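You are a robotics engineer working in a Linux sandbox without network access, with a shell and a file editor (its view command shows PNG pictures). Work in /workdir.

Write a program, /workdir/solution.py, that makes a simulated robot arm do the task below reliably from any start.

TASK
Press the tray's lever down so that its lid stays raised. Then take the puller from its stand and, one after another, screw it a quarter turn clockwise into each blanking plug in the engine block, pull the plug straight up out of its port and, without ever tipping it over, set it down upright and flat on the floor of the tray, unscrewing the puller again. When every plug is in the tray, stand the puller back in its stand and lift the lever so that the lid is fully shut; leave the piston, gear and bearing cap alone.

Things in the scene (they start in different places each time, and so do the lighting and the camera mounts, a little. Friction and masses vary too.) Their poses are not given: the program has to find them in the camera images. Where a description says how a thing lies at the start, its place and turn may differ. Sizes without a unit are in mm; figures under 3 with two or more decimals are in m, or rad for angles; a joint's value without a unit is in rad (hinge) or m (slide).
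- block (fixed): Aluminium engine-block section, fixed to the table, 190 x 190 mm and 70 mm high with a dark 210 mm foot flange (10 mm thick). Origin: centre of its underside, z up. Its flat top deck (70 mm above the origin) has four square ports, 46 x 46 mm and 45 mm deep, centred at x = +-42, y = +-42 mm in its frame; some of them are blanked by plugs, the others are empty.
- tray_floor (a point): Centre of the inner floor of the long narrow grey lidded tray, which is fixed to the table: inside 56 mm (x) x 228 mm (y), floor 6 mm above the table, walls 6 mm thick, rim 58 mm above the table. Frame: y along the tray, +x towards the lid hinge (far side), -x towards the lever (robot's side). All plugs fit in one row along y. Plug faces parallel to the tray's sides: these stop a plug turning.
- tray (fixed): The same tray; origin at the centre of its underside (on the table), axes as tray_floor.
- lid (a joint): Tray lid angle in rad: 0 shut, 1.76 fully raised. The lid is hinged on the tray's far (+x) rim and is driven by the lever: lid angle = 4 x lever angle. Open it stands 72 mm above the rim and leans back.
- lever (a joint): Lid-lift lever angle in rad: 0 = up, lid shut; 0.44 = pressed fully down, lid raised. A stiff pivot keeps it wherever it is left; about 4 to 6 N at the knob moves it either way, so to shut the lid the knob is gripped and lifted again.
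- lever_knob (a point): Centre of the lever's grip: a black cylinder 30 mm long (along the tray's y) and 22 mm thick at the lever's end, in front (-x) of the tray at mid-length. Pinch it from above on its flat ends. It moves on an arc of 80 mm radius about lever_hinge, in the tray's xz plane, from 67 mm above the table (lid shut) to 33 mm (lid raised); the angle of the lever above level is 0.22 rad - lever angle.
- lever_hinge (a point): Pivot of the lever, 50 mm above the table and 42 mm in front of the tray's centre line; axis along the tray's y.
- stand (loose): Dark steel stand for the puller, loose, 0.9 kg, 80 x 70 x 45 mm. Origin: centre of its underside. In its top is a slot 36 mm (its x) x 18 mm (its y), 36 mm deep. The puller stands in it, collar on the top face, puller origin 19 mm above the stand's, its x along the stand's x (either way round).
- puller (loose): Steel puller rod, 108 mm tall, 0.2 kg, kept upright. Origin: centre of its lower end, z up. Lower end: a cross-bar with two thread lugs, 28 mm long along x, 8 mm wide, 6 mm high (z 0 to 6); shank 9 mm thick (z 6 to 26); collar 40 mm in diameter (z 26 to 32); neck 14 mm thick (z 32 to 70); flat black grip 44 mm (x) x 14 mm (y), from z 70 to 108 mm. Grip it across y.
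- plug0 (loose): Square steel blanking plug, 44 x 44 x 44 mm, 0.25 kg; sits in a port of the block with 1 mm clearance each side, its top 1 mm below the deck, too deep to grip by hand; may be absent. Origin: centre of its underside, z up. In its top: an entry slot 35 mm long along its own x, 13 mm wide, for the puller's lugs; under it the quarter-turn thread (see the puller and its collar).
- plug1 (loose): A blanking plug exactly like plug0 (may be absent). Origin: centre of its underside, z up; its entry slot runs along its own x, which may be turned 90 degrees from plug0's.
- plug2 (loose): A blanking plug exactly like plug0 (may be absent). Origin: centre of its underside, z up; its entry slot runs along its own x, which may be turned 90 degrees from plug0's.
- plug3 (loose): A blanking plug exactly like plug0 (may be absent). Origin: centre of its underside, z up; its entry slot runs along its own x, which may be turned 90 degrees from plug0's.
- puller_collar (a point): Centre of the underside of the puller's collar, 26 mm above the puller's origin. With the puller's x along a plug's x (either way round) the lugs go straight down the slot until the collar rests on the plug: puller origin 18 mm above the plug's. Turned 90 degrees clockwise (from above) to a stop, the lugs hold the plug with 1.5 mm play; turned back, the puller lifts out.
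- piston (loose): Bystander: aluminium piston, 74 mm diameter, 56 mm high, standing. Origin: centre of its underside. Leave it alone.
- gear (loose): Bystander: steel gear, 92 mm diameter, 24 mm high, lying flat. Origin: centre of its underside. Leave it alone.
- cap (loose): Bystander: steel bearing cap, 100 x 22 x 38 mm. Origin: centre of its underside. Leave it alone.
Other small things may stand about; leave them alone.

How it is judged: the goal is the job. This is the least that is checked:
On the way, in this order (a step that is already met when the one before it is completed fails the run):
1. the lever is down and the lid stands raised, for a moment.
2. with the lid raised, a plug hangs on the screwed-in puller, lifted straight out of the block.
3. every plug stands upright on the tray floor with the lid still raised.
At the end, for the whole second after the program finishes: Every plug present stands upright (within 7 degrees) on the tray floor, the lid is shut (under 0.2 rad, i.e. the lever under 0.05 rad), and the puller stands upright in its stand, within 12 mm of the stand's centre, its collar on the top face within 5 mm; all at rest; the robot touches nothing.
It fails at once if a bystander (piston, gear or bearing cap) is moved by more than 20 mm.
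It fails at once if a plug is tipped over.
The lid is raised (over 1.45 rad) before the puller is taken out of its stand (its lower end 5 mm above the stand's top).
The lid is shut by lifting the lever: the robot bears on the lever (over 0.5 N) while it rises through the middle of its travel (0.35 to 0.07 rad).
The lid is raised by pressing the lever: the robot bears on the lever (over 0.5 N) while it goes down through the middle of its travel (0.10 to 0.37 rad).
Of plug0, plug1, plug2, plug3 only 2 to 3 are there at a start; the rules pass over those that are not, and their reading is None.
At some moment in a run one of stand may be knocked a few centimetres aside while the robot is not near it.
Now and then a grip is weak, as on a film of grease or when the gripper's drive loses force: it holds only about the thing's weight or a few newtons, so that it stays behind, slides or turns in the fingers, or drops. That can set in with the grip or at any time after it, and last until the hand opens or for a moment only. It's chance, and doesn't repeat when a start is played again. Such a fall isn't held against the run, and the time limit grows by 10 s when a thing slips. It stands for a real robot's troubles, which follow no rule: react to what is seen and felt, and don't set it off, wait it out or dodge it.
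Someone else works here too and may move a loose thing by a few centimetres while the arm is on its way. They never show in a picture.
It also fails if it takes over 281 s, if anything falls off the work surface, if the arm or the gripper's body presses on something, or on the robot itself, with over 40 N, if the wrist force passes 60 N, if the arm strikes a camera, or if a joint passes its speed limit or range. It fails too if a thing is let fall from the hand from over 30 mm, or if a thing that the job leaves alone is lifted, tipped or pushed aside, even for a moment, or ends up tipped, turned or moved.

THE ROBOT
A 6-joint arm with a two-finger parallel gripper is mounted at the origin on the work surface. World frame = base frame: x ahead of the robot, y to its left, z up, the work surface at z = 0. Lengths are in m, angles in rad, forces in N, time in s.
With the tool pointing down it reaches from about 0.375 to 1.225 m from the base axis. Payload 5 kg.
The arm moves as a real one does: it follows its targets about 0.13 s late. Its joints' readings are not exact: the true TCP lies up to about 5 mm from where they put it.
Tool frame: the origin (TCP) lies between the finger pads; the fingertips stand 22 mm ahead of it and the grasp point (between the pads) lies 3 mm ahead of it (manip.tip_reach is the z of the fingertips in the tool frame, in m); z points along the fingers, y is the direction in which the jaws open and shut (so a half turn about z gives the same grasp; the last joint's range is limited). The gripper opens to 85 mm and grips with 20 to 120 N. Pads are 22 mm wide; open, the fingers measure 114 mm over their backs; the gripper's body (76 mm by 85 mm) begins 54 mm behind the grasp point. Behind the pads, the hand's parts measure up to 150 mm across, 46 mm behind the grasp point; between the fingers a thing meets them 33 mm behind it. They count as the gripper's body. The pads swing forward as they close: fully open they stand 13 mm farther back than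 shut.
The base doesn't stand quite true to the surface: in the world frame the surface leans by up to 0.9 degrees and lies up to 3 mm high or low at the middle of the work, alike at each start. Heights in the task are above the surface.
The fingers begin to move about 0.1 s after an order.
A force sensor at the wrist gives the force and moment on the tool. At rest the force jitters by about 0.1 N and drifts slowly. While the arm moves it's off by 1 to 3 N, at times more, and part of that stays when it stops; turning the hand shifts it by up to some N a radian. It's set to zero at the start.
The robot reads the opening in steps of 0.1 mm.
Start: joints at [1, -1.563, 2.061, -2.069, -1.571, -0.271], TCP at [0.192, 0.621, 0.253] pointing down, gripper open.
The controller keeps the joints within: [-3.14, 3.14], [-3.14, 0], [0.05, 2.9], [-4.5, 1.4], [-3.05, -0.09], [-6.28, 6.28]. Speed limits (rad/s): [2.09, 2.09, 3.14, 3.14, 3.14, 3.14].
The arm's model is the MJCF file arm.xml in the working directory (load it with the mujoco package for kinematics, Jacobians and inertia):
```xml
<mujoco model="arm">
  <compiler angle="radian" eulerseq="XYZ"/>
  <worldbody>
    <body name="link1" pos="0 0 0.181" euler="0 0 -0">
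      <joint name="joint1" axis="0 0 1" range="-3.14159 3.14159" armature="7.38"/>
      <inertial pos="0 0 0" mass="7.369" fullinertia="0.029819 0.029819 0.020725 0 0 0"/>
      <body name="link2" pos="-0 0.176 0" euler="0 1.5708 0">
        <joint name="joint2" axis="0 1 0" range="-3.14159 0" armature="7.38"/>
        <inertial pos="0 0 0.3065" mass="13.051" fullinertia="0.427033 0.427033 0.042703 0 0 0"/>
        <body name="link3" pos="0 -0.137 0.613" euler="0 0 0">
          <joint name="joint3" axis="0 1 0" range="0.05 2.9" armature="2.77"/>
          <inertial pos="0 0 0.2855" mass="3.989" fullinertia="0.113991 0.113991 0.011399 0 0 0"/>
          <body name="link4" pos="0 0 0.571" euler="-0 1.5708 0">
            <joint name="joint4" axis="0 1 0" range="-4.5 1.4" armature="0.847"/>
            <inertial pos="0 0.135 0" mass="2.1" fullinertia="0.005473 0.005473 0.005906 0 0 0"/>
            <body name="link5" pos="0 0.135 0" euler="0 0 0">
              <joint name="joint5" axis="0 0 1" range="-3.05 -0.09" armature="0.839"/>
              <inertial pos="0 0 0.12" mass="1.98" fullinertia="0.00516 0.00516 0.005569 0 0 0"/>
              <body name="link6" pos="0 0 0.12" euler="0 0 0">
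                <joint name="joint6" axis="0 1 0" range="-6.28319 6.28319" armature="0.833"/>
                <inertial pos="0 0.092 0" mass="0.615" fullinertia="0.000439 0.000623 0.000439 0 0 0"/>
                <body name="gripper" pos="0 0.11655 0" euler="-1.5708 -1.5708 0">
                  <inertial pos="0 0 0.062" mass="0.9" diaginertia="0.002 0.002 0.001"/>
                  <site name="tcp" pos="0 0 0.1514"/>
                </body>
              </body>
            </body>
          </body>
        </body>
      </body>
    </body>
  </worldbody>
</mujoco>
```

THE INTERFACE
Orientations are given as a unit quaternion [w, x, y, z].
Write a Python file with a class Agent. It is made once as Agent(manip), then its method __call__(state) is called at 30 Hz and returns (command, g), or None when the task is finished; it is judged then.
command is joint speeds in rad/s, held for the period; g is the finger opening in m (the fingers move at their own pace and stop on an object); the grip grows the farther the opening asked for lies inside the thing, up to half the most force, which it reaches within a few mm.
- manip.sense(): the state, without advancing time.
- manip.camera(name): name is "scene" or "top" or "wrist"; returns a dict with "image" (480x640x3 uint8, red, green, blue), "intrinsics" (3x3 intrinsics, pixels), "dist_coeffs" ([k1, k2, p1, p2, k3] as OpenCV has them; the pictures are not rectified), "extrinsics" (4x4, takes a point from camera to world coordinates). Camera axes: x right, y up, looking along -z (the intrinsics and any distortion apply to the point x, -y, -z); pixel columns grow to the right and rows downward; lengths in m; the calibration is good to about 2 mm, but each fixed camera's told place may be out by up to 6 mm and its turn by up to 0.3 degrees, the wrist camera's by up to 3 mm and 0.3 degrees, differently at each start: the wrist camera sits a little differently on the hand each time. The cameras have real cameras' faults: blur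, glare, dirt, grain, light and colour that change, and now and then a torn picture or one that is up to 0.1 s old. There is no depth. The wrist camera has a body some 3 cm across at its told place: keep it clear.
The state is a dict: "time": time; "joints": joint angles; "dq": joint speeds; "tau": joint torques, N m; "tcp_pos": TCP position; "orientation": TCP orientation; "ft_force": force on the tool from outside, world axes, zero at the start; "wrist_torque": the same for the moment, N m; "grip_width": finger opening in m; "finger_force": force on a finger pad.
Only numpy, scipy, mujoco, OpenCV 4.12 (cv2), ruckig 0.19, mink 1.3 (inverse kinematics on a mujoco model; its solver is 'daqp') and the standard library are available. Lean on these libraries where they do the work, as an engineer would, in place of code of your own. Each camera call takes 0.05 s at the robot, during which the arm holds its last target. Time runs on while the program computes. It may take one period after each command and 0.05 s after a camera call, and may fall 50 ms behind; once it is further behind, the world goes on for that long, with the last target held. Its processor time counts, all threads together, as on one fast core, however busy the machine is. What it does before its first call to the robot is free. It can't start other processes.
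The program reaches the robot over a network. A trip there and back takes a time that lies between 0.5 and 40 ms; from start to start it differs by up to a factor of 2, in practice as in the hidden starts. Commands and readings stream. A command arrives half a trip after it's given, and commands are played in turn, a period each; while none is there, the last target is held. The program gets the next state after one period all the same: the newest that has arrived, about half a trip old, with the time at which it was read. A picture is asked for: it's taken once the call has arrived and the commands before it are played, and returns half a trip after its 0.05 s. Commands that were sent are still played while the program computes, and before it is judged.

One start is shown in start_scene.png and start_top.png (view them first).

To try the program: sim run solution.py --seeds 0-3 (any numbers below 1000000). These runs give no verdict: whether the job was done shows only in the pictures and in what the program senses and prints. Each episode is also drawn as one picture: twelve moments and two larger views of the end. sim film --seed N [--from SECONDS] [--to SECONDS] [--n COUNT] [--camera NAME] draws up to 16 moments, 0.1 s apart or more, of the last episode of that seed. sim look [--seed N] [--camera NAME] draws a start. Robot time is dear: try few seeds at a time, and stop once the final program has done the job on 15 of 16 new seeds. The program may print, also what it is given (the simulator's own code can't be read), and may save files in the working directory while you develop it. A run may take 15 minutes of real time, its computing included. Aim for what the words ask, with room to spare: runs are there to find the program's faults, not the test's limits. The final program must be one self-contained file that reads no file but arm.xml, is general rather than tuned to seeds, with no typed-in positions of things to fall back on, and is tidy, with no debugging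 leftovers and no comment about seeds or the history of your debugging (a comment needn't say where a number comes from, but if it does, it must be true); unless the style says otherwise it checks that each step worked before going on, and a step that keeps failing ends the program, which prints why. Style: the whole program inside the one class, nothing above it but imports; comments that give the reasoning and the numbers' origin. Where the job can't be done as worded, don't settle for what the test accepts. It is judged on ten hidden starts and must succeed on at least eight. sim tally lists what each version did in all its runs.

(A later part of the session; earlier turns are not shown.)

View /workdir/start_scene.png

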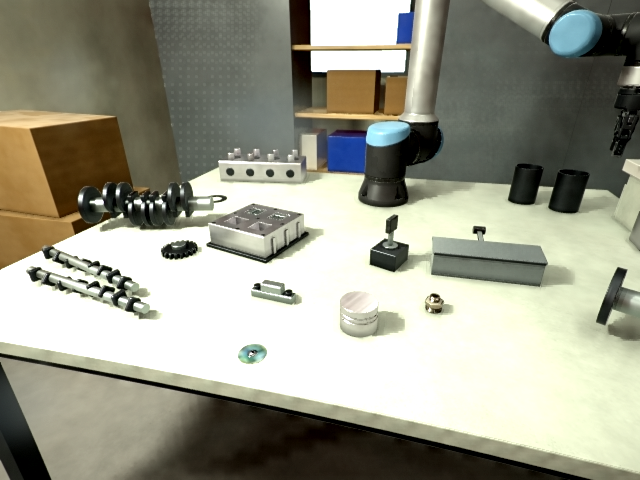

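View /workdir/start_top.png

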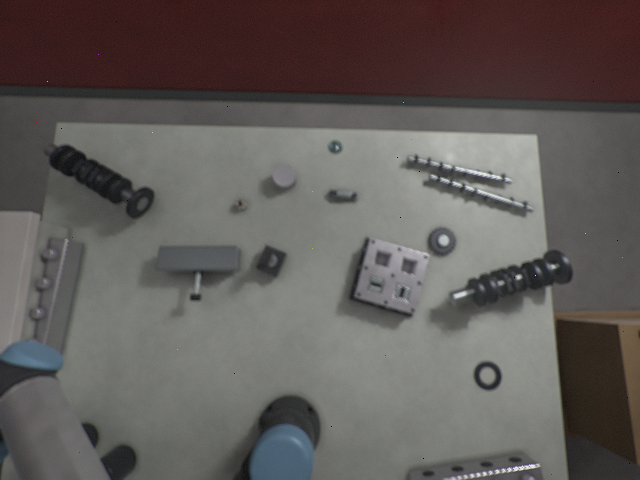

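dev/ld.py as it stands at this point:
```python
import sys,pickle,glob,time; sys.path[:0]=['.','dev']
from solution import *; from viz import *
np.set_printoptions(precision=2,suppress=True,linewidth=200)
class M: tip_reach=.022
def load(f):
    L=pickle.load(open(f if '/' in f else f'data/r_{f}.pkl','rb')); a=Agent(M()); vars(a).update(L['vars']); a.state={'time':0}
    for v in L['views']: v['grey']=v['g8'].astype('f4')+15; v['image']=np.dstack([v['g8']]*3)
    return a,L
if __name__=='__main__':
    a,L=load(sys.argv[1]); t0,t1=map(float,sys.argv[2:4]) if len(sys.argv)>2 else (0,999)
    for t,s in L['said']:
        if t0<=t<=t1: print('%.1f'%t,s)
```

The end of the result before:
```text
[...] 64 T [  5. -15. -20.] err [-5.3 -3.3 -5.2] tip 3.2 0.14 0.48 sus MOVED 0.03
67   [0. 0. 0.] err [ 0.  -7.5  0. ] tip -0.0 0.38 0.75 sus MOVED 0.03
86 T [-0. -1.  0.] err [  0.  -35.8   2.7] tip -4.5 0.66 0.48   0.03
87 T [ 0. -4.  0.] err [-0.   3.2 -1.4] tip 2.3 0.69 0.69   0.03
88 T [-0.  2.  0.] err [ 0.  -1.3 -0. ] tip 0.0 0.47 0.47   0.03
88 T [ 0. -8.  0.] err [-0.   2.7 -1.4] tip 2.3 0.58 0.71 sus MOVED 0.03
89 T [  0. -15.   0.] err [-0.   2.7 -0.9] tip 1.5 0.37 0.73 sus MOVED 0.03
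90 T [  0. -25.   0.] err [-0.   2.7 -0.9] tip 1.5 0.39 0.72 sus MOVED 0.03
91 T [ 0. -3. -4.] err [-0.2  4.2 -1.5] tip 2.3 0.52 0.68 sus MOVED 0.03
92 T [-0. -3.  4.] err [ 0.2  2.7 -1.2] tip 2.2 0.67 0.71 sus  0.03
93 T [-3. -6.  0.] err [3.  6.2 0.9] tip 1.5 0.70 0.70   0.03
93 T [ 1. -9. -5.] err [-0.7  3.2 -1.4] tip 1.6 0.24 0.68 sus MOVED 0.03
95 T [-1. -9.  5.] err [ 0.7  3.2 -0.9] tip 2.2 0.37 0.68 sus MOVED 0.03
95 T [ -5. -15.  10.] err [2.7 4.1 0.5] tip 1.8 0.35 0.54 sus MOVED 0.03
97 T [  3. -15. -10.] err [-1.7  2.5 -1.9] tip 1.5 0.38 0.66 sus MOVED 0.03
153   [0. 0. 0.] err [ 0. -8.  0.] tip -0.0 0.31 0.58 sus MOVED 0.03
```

```bash
cd /workdir; cat solution.py dev/log.py > dev/a4.py; time sim run dev/a4.py --seeds 9-16 | grep -v drawn
```

```text
seed 9: ran (147.48 s, 5.64 s of it while the program computed)
  peaks (forces smoothed over 0.04 s; joint_speed as a share of its limit): {'wrist_N': 27.0, 'joint_speed': 0.68}; upsets: ['stand knocked at 46.0 s']
  printed:
      14.3 s  the block holds 3 plugs
      33.6 s  the lid is raised
      70.2 s  plug 1 of 3 stands in the tray
      96.2 s  plug 2 of 3 stands in the tray
     122.4 s  plug 3 of 3 stands in the tray
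     135.7 s  the puller stands in its stand
     145.8 s  the lid is shut
     145.8 s  done
    data/r_22105943.pkl
seed 10: ran (147.02 s, 5.21 s of it while the program computed)
  peaks (forces smoothed over 0.04 s; joint_speed as a share of its limit): {'wrist_N': 28.05, 'joint_speed': 0.58}; upsets: ['stand knocked at 55.2 s']
  printed:
      14.1 s  the block holds 3 plugs
      32.7 s  the lid is raised
      69.0 s  plug 1 of 3 stands in the tray
      94.1 s  plug 2 of 3 stands in the tray
     120.9 s  plug 3 of 3 stands in the tray
     134.5 s  the puller stands in its stand
     145.4 s  the lid is shut
     145.4 s  done
    data/r_22112777.pkl
seed 11: ran (119.18 s, 5.2 s of it while the program computed)
  peaks (forces smoothed over 0.04 s; joint_speed as a share of its limit): {'wrist_N': 27.82, 'joint_speed': 0.62}; upsets: ['stand knocked at 30.2 s']
  printed:
      14.3 s  the block holds 2 plugs
      32.0 s  the lid is raised
      67.6 s  plug 1 of 2 stands in the tray
      94.1 s  plug 2 of 2 stands in the tray
     107.4 s  the puller stands in its stand
     117.6 s  the lid is shut
     117.6 s  done
    data/r_22044329.pkl
seed 12: ran (158.97 s, 6.2 s of it while the program computed)
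  peaks (forces smoothed over 0.04 s; joint_speed as a share of its limit): {'wrist_N': 26.98, 'joint_speed': 0.58}; upsets: ['stand knocked at 11.3 s']
  printed:
      13.7 s  the block holds 3 plugs
      24.7 s  sliding the stand away from the lever
      47.5 s  the lid is raised
      82.8 s  plug 1 of 3 stands in the tray
     107.4 s  plug 2 of 3 stands in the tray
     131.0 s  plug 3 of 3 stands in the tray
     143.5 s  the puller stands in its stand
     157.3 s  the lid is shut
     157.3 s  done
    data/r_22139172.pkl
seed 13: ran (151.92 s, 5.44 s of it while the program computed)
  peaks (forces smoothed over 0.04 s; joint_speed as a share of its limit): {'wrist_N': 24.88, 'joint_speed': 0.58}; upsets: ['stand knocked at 56.9 s']
  printed:
      14.5 s  the block holds 3 plugs
      32.2 s  the lid is raised
      41.2 s  the puller has slipped 6 mm and turned 0 deg
      43.1 s  renewing the grip
      73.8 s  plug 1 of 3 stands in the tray
     100.1 s  plug 2 of 3 stands in the tray
     126.7 s  plug 3 of 3 stands in the tray
     139.9 s  the puller stands in its stand
     150.3 s  the lid is shut
     150.3 s  done
    data/r_22463608.pkl
seed 14: ran (144.48 s, 4.97 s of it while the program computed)
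  peaks (forces smoothed over 0.04 s; joint_speed as a share of its limit): {'wrist_N': 26.34, 'joint_speed': 0.65}; upsets: ['stand knocked at 21.6 s']
  printed:
      14.0 s  the block holds 3 plugs
      31.9 s  the lid is raised
      68.7 s  plug 1 of 3 stands in the tray
      94.0 s  plug 2 of 3 stands in the tray
     119.0 s  plug 3 of 3 stands in the tray
     132.1 s  the puller stands in its stand
     142.9 s  the lid is shut
     142.9 s  done
    data/r_22525985.pkl
seed 15: ran (120.62 s, 4.33 s of it while the program computed)
  peaks (forces smoothed over 0.04 s; joint_speed as a share of its limit): {'wrist_N': 26.83, 'joint_speed': 0.66}; upsets: ['stand knocked at 31.6 s']
  printed:
      13.3 s  the block holds 2 plugs
      31.7 s  the lid is raised
      68.2 s  plug 1 of 2 stands in the tray
      94.4 s  plug 2 of 2 stands in the tray
     107.8 s  the puller stands in its stand
     119.1 s  the lid is shut
     119.1 s  done
    data/r_22469340.pkl
seed 16: ran (145.47 s, 3.92 s of it while the program computed)
  peaks (forces smoothed over 0.04 s; joint_speed as a share of its limit): {'wrist_N': 27.55, 'joint_speed': 0.58}
  printed:
      13.0 s  the block holds 3 plugs
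      30.2 s  the lid is raised
      66.5 s  plug 1 of 3 stands in the tray
      92.9 s  plug 2 of 3 stands in the tray
     118.7 s  plug 3 of 3 stands in the tray
     132.2 s  the puller stands in its stand
     143.8 s  the lid is shut
     143.8 s  done
    data/r_22554288.pkl
8 run

real	13m29.426s
user	0m0.044s
sys	0m0.011s
```

```bash
cd /workdir; cat > dev/st.py <<'E'
from ld import *
import collections
ims=[]
for r in sys.argv[1:]:
    a,L=load(r); d=collections.defaultdict(list)
    for f in L['fits']: d[f[1]].append(f[5])
    ls=L['views'][-1]; sc=[a.support(ls,a.lever_model(x),a.frame(a.tray)) for x in (0,.01,.03,.05,.44)]
    tr=L['trace0']; ff=tr[(tr[:,16]==0)&(tr[:,14]<.015)&(tr[:,14]>.012),15]
    print(r,{k:round(min(v),2) for k,v in d.items()},np.array(sc),[s[10:] for t,s in L['said'] if '# lever' in s],np.percentile(ff,[.5,50]))
    t=[t for t,s in L['said'] if 'stands in the tray' in s][-1]
    ims.append([v for v in L['views'] if v['time']<=t][-1]['image'][::2,::2]); ims.append(ls['image'][::2,::2])
sheet(ims,4)
E
python dev/st.py 22105943 22112777 22044329 22139172 22463608 22525985 22469340 22554288; ls pics | tail -8
```

View /workdir/m.png

```text
22105943 {'find_block': np.float64(0.73), 'find_stand': np.float64(0.76), 'find_tray': np.float64(0.51), 'see_lever': np.float64(0.78), 'still_there': np.float64(0.84)} [0.7  0.58 0.33 0.3  0.13] [' 0.440', ' 0.000'] [58.31 59.21]
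22112777 {'find_block': np.float64(0.63), 'find_stand': np.float64(0.75), 'find_tray': np.float64(0.6), 'see_lever': np.float64(0.76), 'still_there': np.float64(0.76)} [0.81 0.63 0.29 0.24 0.14] [' 0.440', ' 0.000'] [58.33 59.36]
22044329 {'find_block': np.float64(0.72), 'find_stand': np.float64(0.9), 'find_tray': np.float64(0.74), 'see_lever': np.float64(0.76), 'still_there': np.float64(0.9)} [0.82 0.6  0.31 0.25 0.11] [' 0.440', ' 0.000'] [58.32 58.42]
22139172 {'find_block': np.float64(0.68), 'find_stand': np.float64(0.59), 'find_tray': np.float64(0.46), 'still_there': np.float64(0.79), 'see_lever': np.float64(0.77)} [0.72 0.56 0.32 0.29 0.18] [' 0.440', ' 0.000'] [58.29 58.91]
22463608 {'find_block': np.float64(0.74), 'find_stand': np.float64(0.87), 'find_tray': np.float64(0.36), 'see_lever': np.float64(0.82), 'still_there': np.float64(0.86)} [0.71 0.62 0.35 0.31 0.09] [' 0.440', ' 0.000'] [ 6.09 60.65]
22525985 {'find_block': np.float64(0.67), 'find_stand': np.float64(0.72), 'find_tray': np.float64(0.46), 'see_lever': np.float64(0.72), 'still_there': np.float64(0.77)} [0.65 0.59 0.42 0.3  0.09] [' 0.440', ' 0.000'] [58.33 62.33]
22469340 {'find_block': np.float64(0.66), 'find_stand': np.float64(0.8), 'find_tray': np.float64(0.38), 'see_lever': np.float64(0.8), 'still_there': np.float64(0.79)} [0.63 0.56 0.39 0.31 0.07] [' 0.440', ' 0.000'] [58.29 60.5 ]
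22554288 {'find_block': np.float64(0.71), 'find_stand': np.float64(0.72), 'find_tray': np.float64(0.56), 'see_lever': np.float64(0.8), 'still_there': np.float64(0.85)} [0.72 0.6  0.3  0.25 0.15] [' 0.440', ' 0.000'] [58.61 59.27]
film_34_9.png
look_1.png
look_2.png
look_3.png
look_4.png
look_5.png
look_6.png
look_7.png
```

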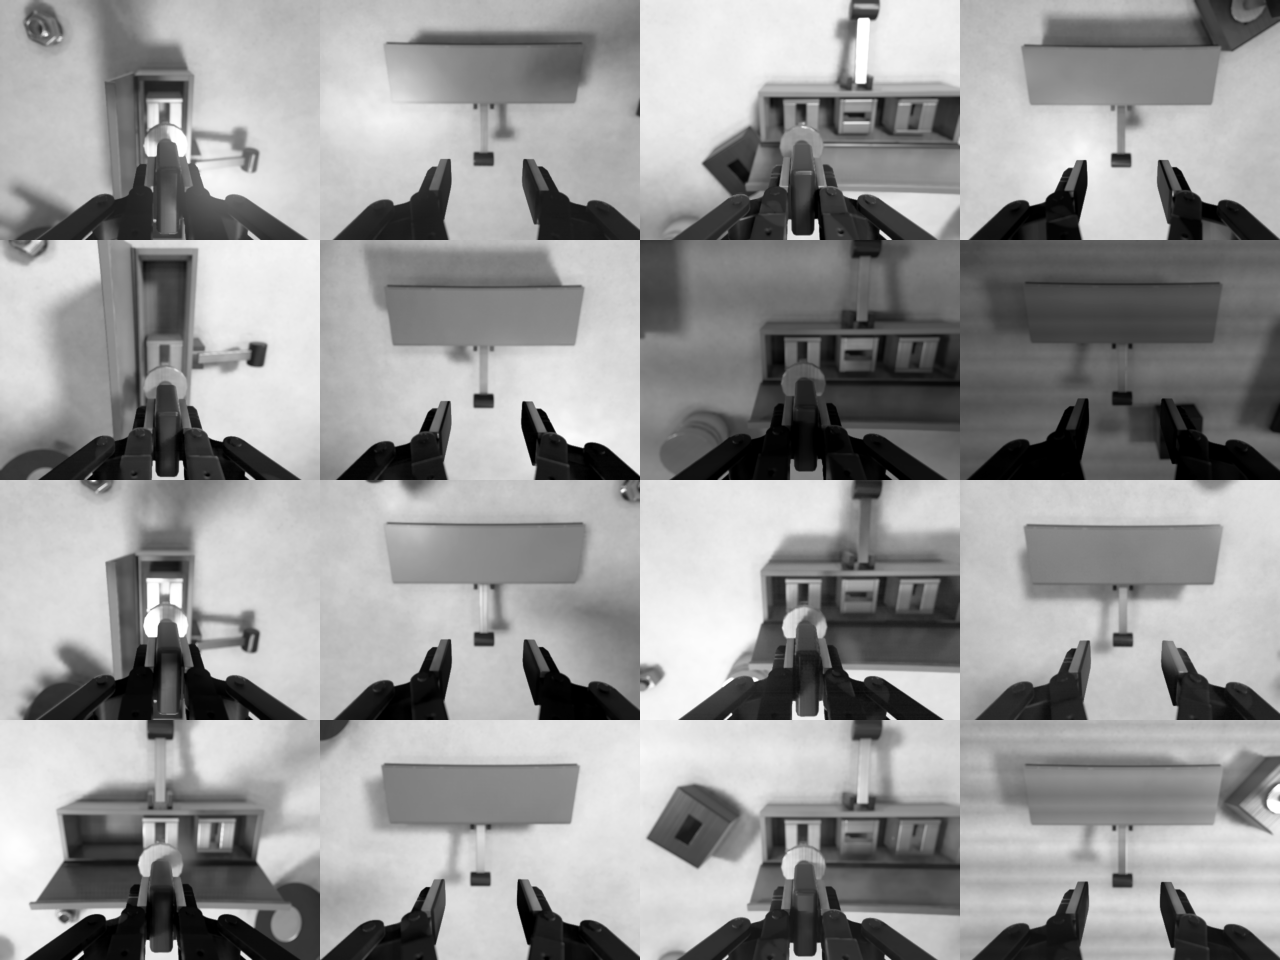

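```bash
cd /workdir; cat > dev/h2.py <<'E'

Logged = Agent
class Agent(Logged):
    plan = PLAN
    left = 0; g = 0; what = ''; t0 = 0
    def insist(s, what, *a):
        s.what = what; s.t0 = s.state['time']; s.cnt = getattr(s, 'cnt', {}); s.cnt[what] = s.cnt.get(what, 0) + 1
        yield from Logged.insist(s, what, *a)
    def __call__(s, st):
        r = Logged.__call__(s, st)
        if r is None: return r
        if s.plan and s.block is not None and s.tray is not None:
            what, n, cond, g, k = s.plan[0]
            db = s.gap(s.block, (0, 0), (.095, .095), s.pose[:3]); dt = s.gap(s.tray, (0, 0), (.034, .12), s.pose[:3]); z = s.pose[2]; t = st['time'] - s.t0
            if s.what == what and s.cnt[what] == n and s.holding and eval(cond):
                s.plan = s.plan[1:]; s.left = k; s.g = g; s.say(f'INJECT {what} {cond} {g} {k}')
        if s.left: s.left -= 1; return r[0], s.g
        return r
E
mk(){ (cat solution.py dev/log.py; echo "PLAN=$2"; cat dev/h2.py) > dev/$1.py; }
mk i1 "[('entering a plug',1,'t>.5',.0139,2),('setting a plug down',1,'db>.05',.03,12),('setting a plug down',2,'t>.25',.03,12),('entering a plug',3,'dt>.07',.03,12)]"
mk i2 "[('entering a plug',1,'z<.07',.03,12),('setting a plug down',1,'t>.6',.0142,2),('pulling a plug',2,'z>.07',.03,12),('setting a plug down',2,'z<.06',.03,12),('entering a plug',3,'db==0 and t>2.3',.03,12)]"
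(sim run dev/i1.py --seeds 14 > o1.txt &  sim run dev/i2.py --seeds 16 > o2.txt; wait); cat o1.txt o2.txt
```

```text
seed 14: ran (80.68 s, 5.04 s of it while the program computed)
  peaks (forces smoothed over 0.04 s; joint_speed as a share of its limit): {'wrist_N': 26.43, 'joint_speed': 0.65}; upsets: ['stand knocked at 21.6 s']
  printed:
      12.1 s  the block holds 3 plugs
      29.8 s  the lid is raised
      40.8 s  INJECT entering a plug t>.5 0.0139 2
      53.9 s  INJECT setting a plug down db>.05 0.03 12
      54.6 s  lost the puller while setting a plug down
      78.7 s  giving up: cannot find the puller upright
    data/r_22800620.pkl
seed 14 drawn, picture: /workdir/pics/film_35_14.png
1 run
seed 16: stopped at 124.12 s: the force at the wrist passed 60 N (124.12 s, 4.37 s of it while the program computed)
  peaks (forces smoothed over 0.04 s; joint_speed as a share of its limit): {'wrist_N': 62.55, 'joint_speed': 0.58}
  printed:
      13.3 s  the block holds 3 plugs
      30.5 s  the lid is raised
      44.5 s  INJECT entering a plug z<.07 0.03 12
      46.6 s  the puller has slipped 20 mm and turned -0 deg
      46.6 s  renewing the grip
      54.2 s  INJECT setting a plug down t>.6 0.0142 2
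      56.3 s  the puller has slipped 11 mm and turned 8 deg
      63.1 s  renewing the grip
      69.8 s  the grip has gone slack
      69.8 s  plug 1 of 3 stands in the tray
      78.2 s  renewing the grip
      83.2 s  INJECT pulling a plug z>.07 0.03 12
      83.9 s  lost the puller while pulling a plug
     103.1 s  INJECT setting a plug down z<.06 0.03 12
     105.0 s  stopped 25 mm above the seat
     107.0 s  the puller has slipped 26 mm and turned -2 deg
     114.5 s  renewing the grip
     121.4 s  plug 2 of 3 stands in the tray
     123.7 s  INJECT entering a plug db==0 and t>2.3 0.03 12
seed 16 drawn, picture: /workdir/pics/film_36_16.png
1 run
```

```bash
cd /workdir; sim film --seed 14 --from 53.8 --to 55.3 --n 12 --camera scene;  sim film --seed 16 --from 123.2 --to 124.2 --n 8 --camera wrist; python dev/ld.py 22800620 53 62; python -c "
import sys; sys.path.insert(0,'dev'); from ld import *
a,L=load('22800620'); sheet([v['image'] for v in L['views'] if 54<v['time']<61],3)"; ls -t pics | head -3
```

View /workdir/m.png

```text
picture: /workdir/pics/part_0_14.png
picture: /workdir/pics/part_1_16.png
53.0    # hand v21 [-1.   -2.   -0.46] 0.61 0.61 ff=60
53.9 INJECT setting a plug down db>.05 0.03 12
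54.6 lost the puller while setting a plug down
60.0    # fit recover v[22, 23, 24] [626.94 116.17  22.61] [11.8  0.   0. ] 0.15
60.0    # fit recover v[22, 23, 24] [582.24 142.07  17.64] [107.03   0.     0.  ] 0.00
60.0    # fit recover v[22, 23, 24] [623.51 128.99  42.62] [44.48  0.    0.  ] 0.00
60.0    # fit recover v[22, 23, 24] [581.79 141.47  37.01] [106.14   0.     0.  ] 0.00
60.0    # fit recover v[22, 23, 24] [565.48  -6.83  90.75] [13.26  0.    0.  ] 0.00
60.0    # fit recover v[22, 23, 24] [654.9  130.33  88.21] [108.98   0.     0.  ] 0.00
part_1_16.png
part_0_14.png
film_36_16.png
```

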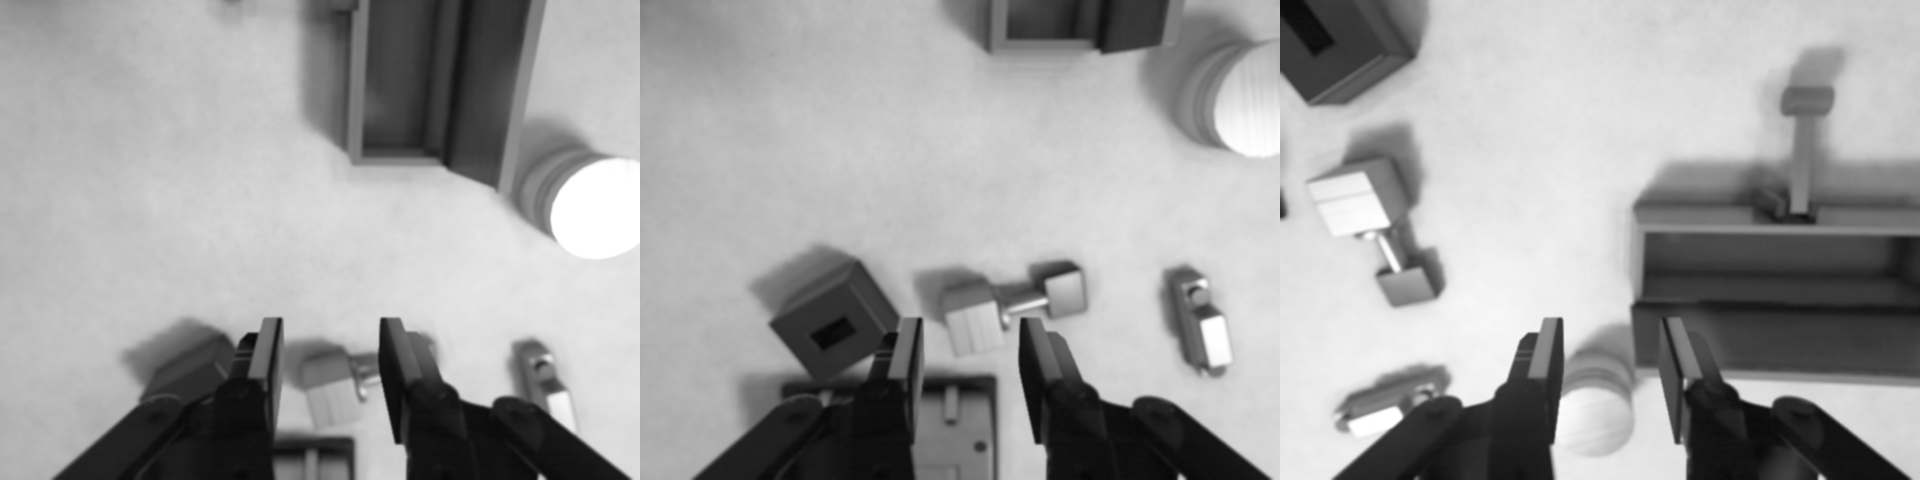

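View /workdir/pics/part_0_14.png

View /workdir/pics/part_1_16.png

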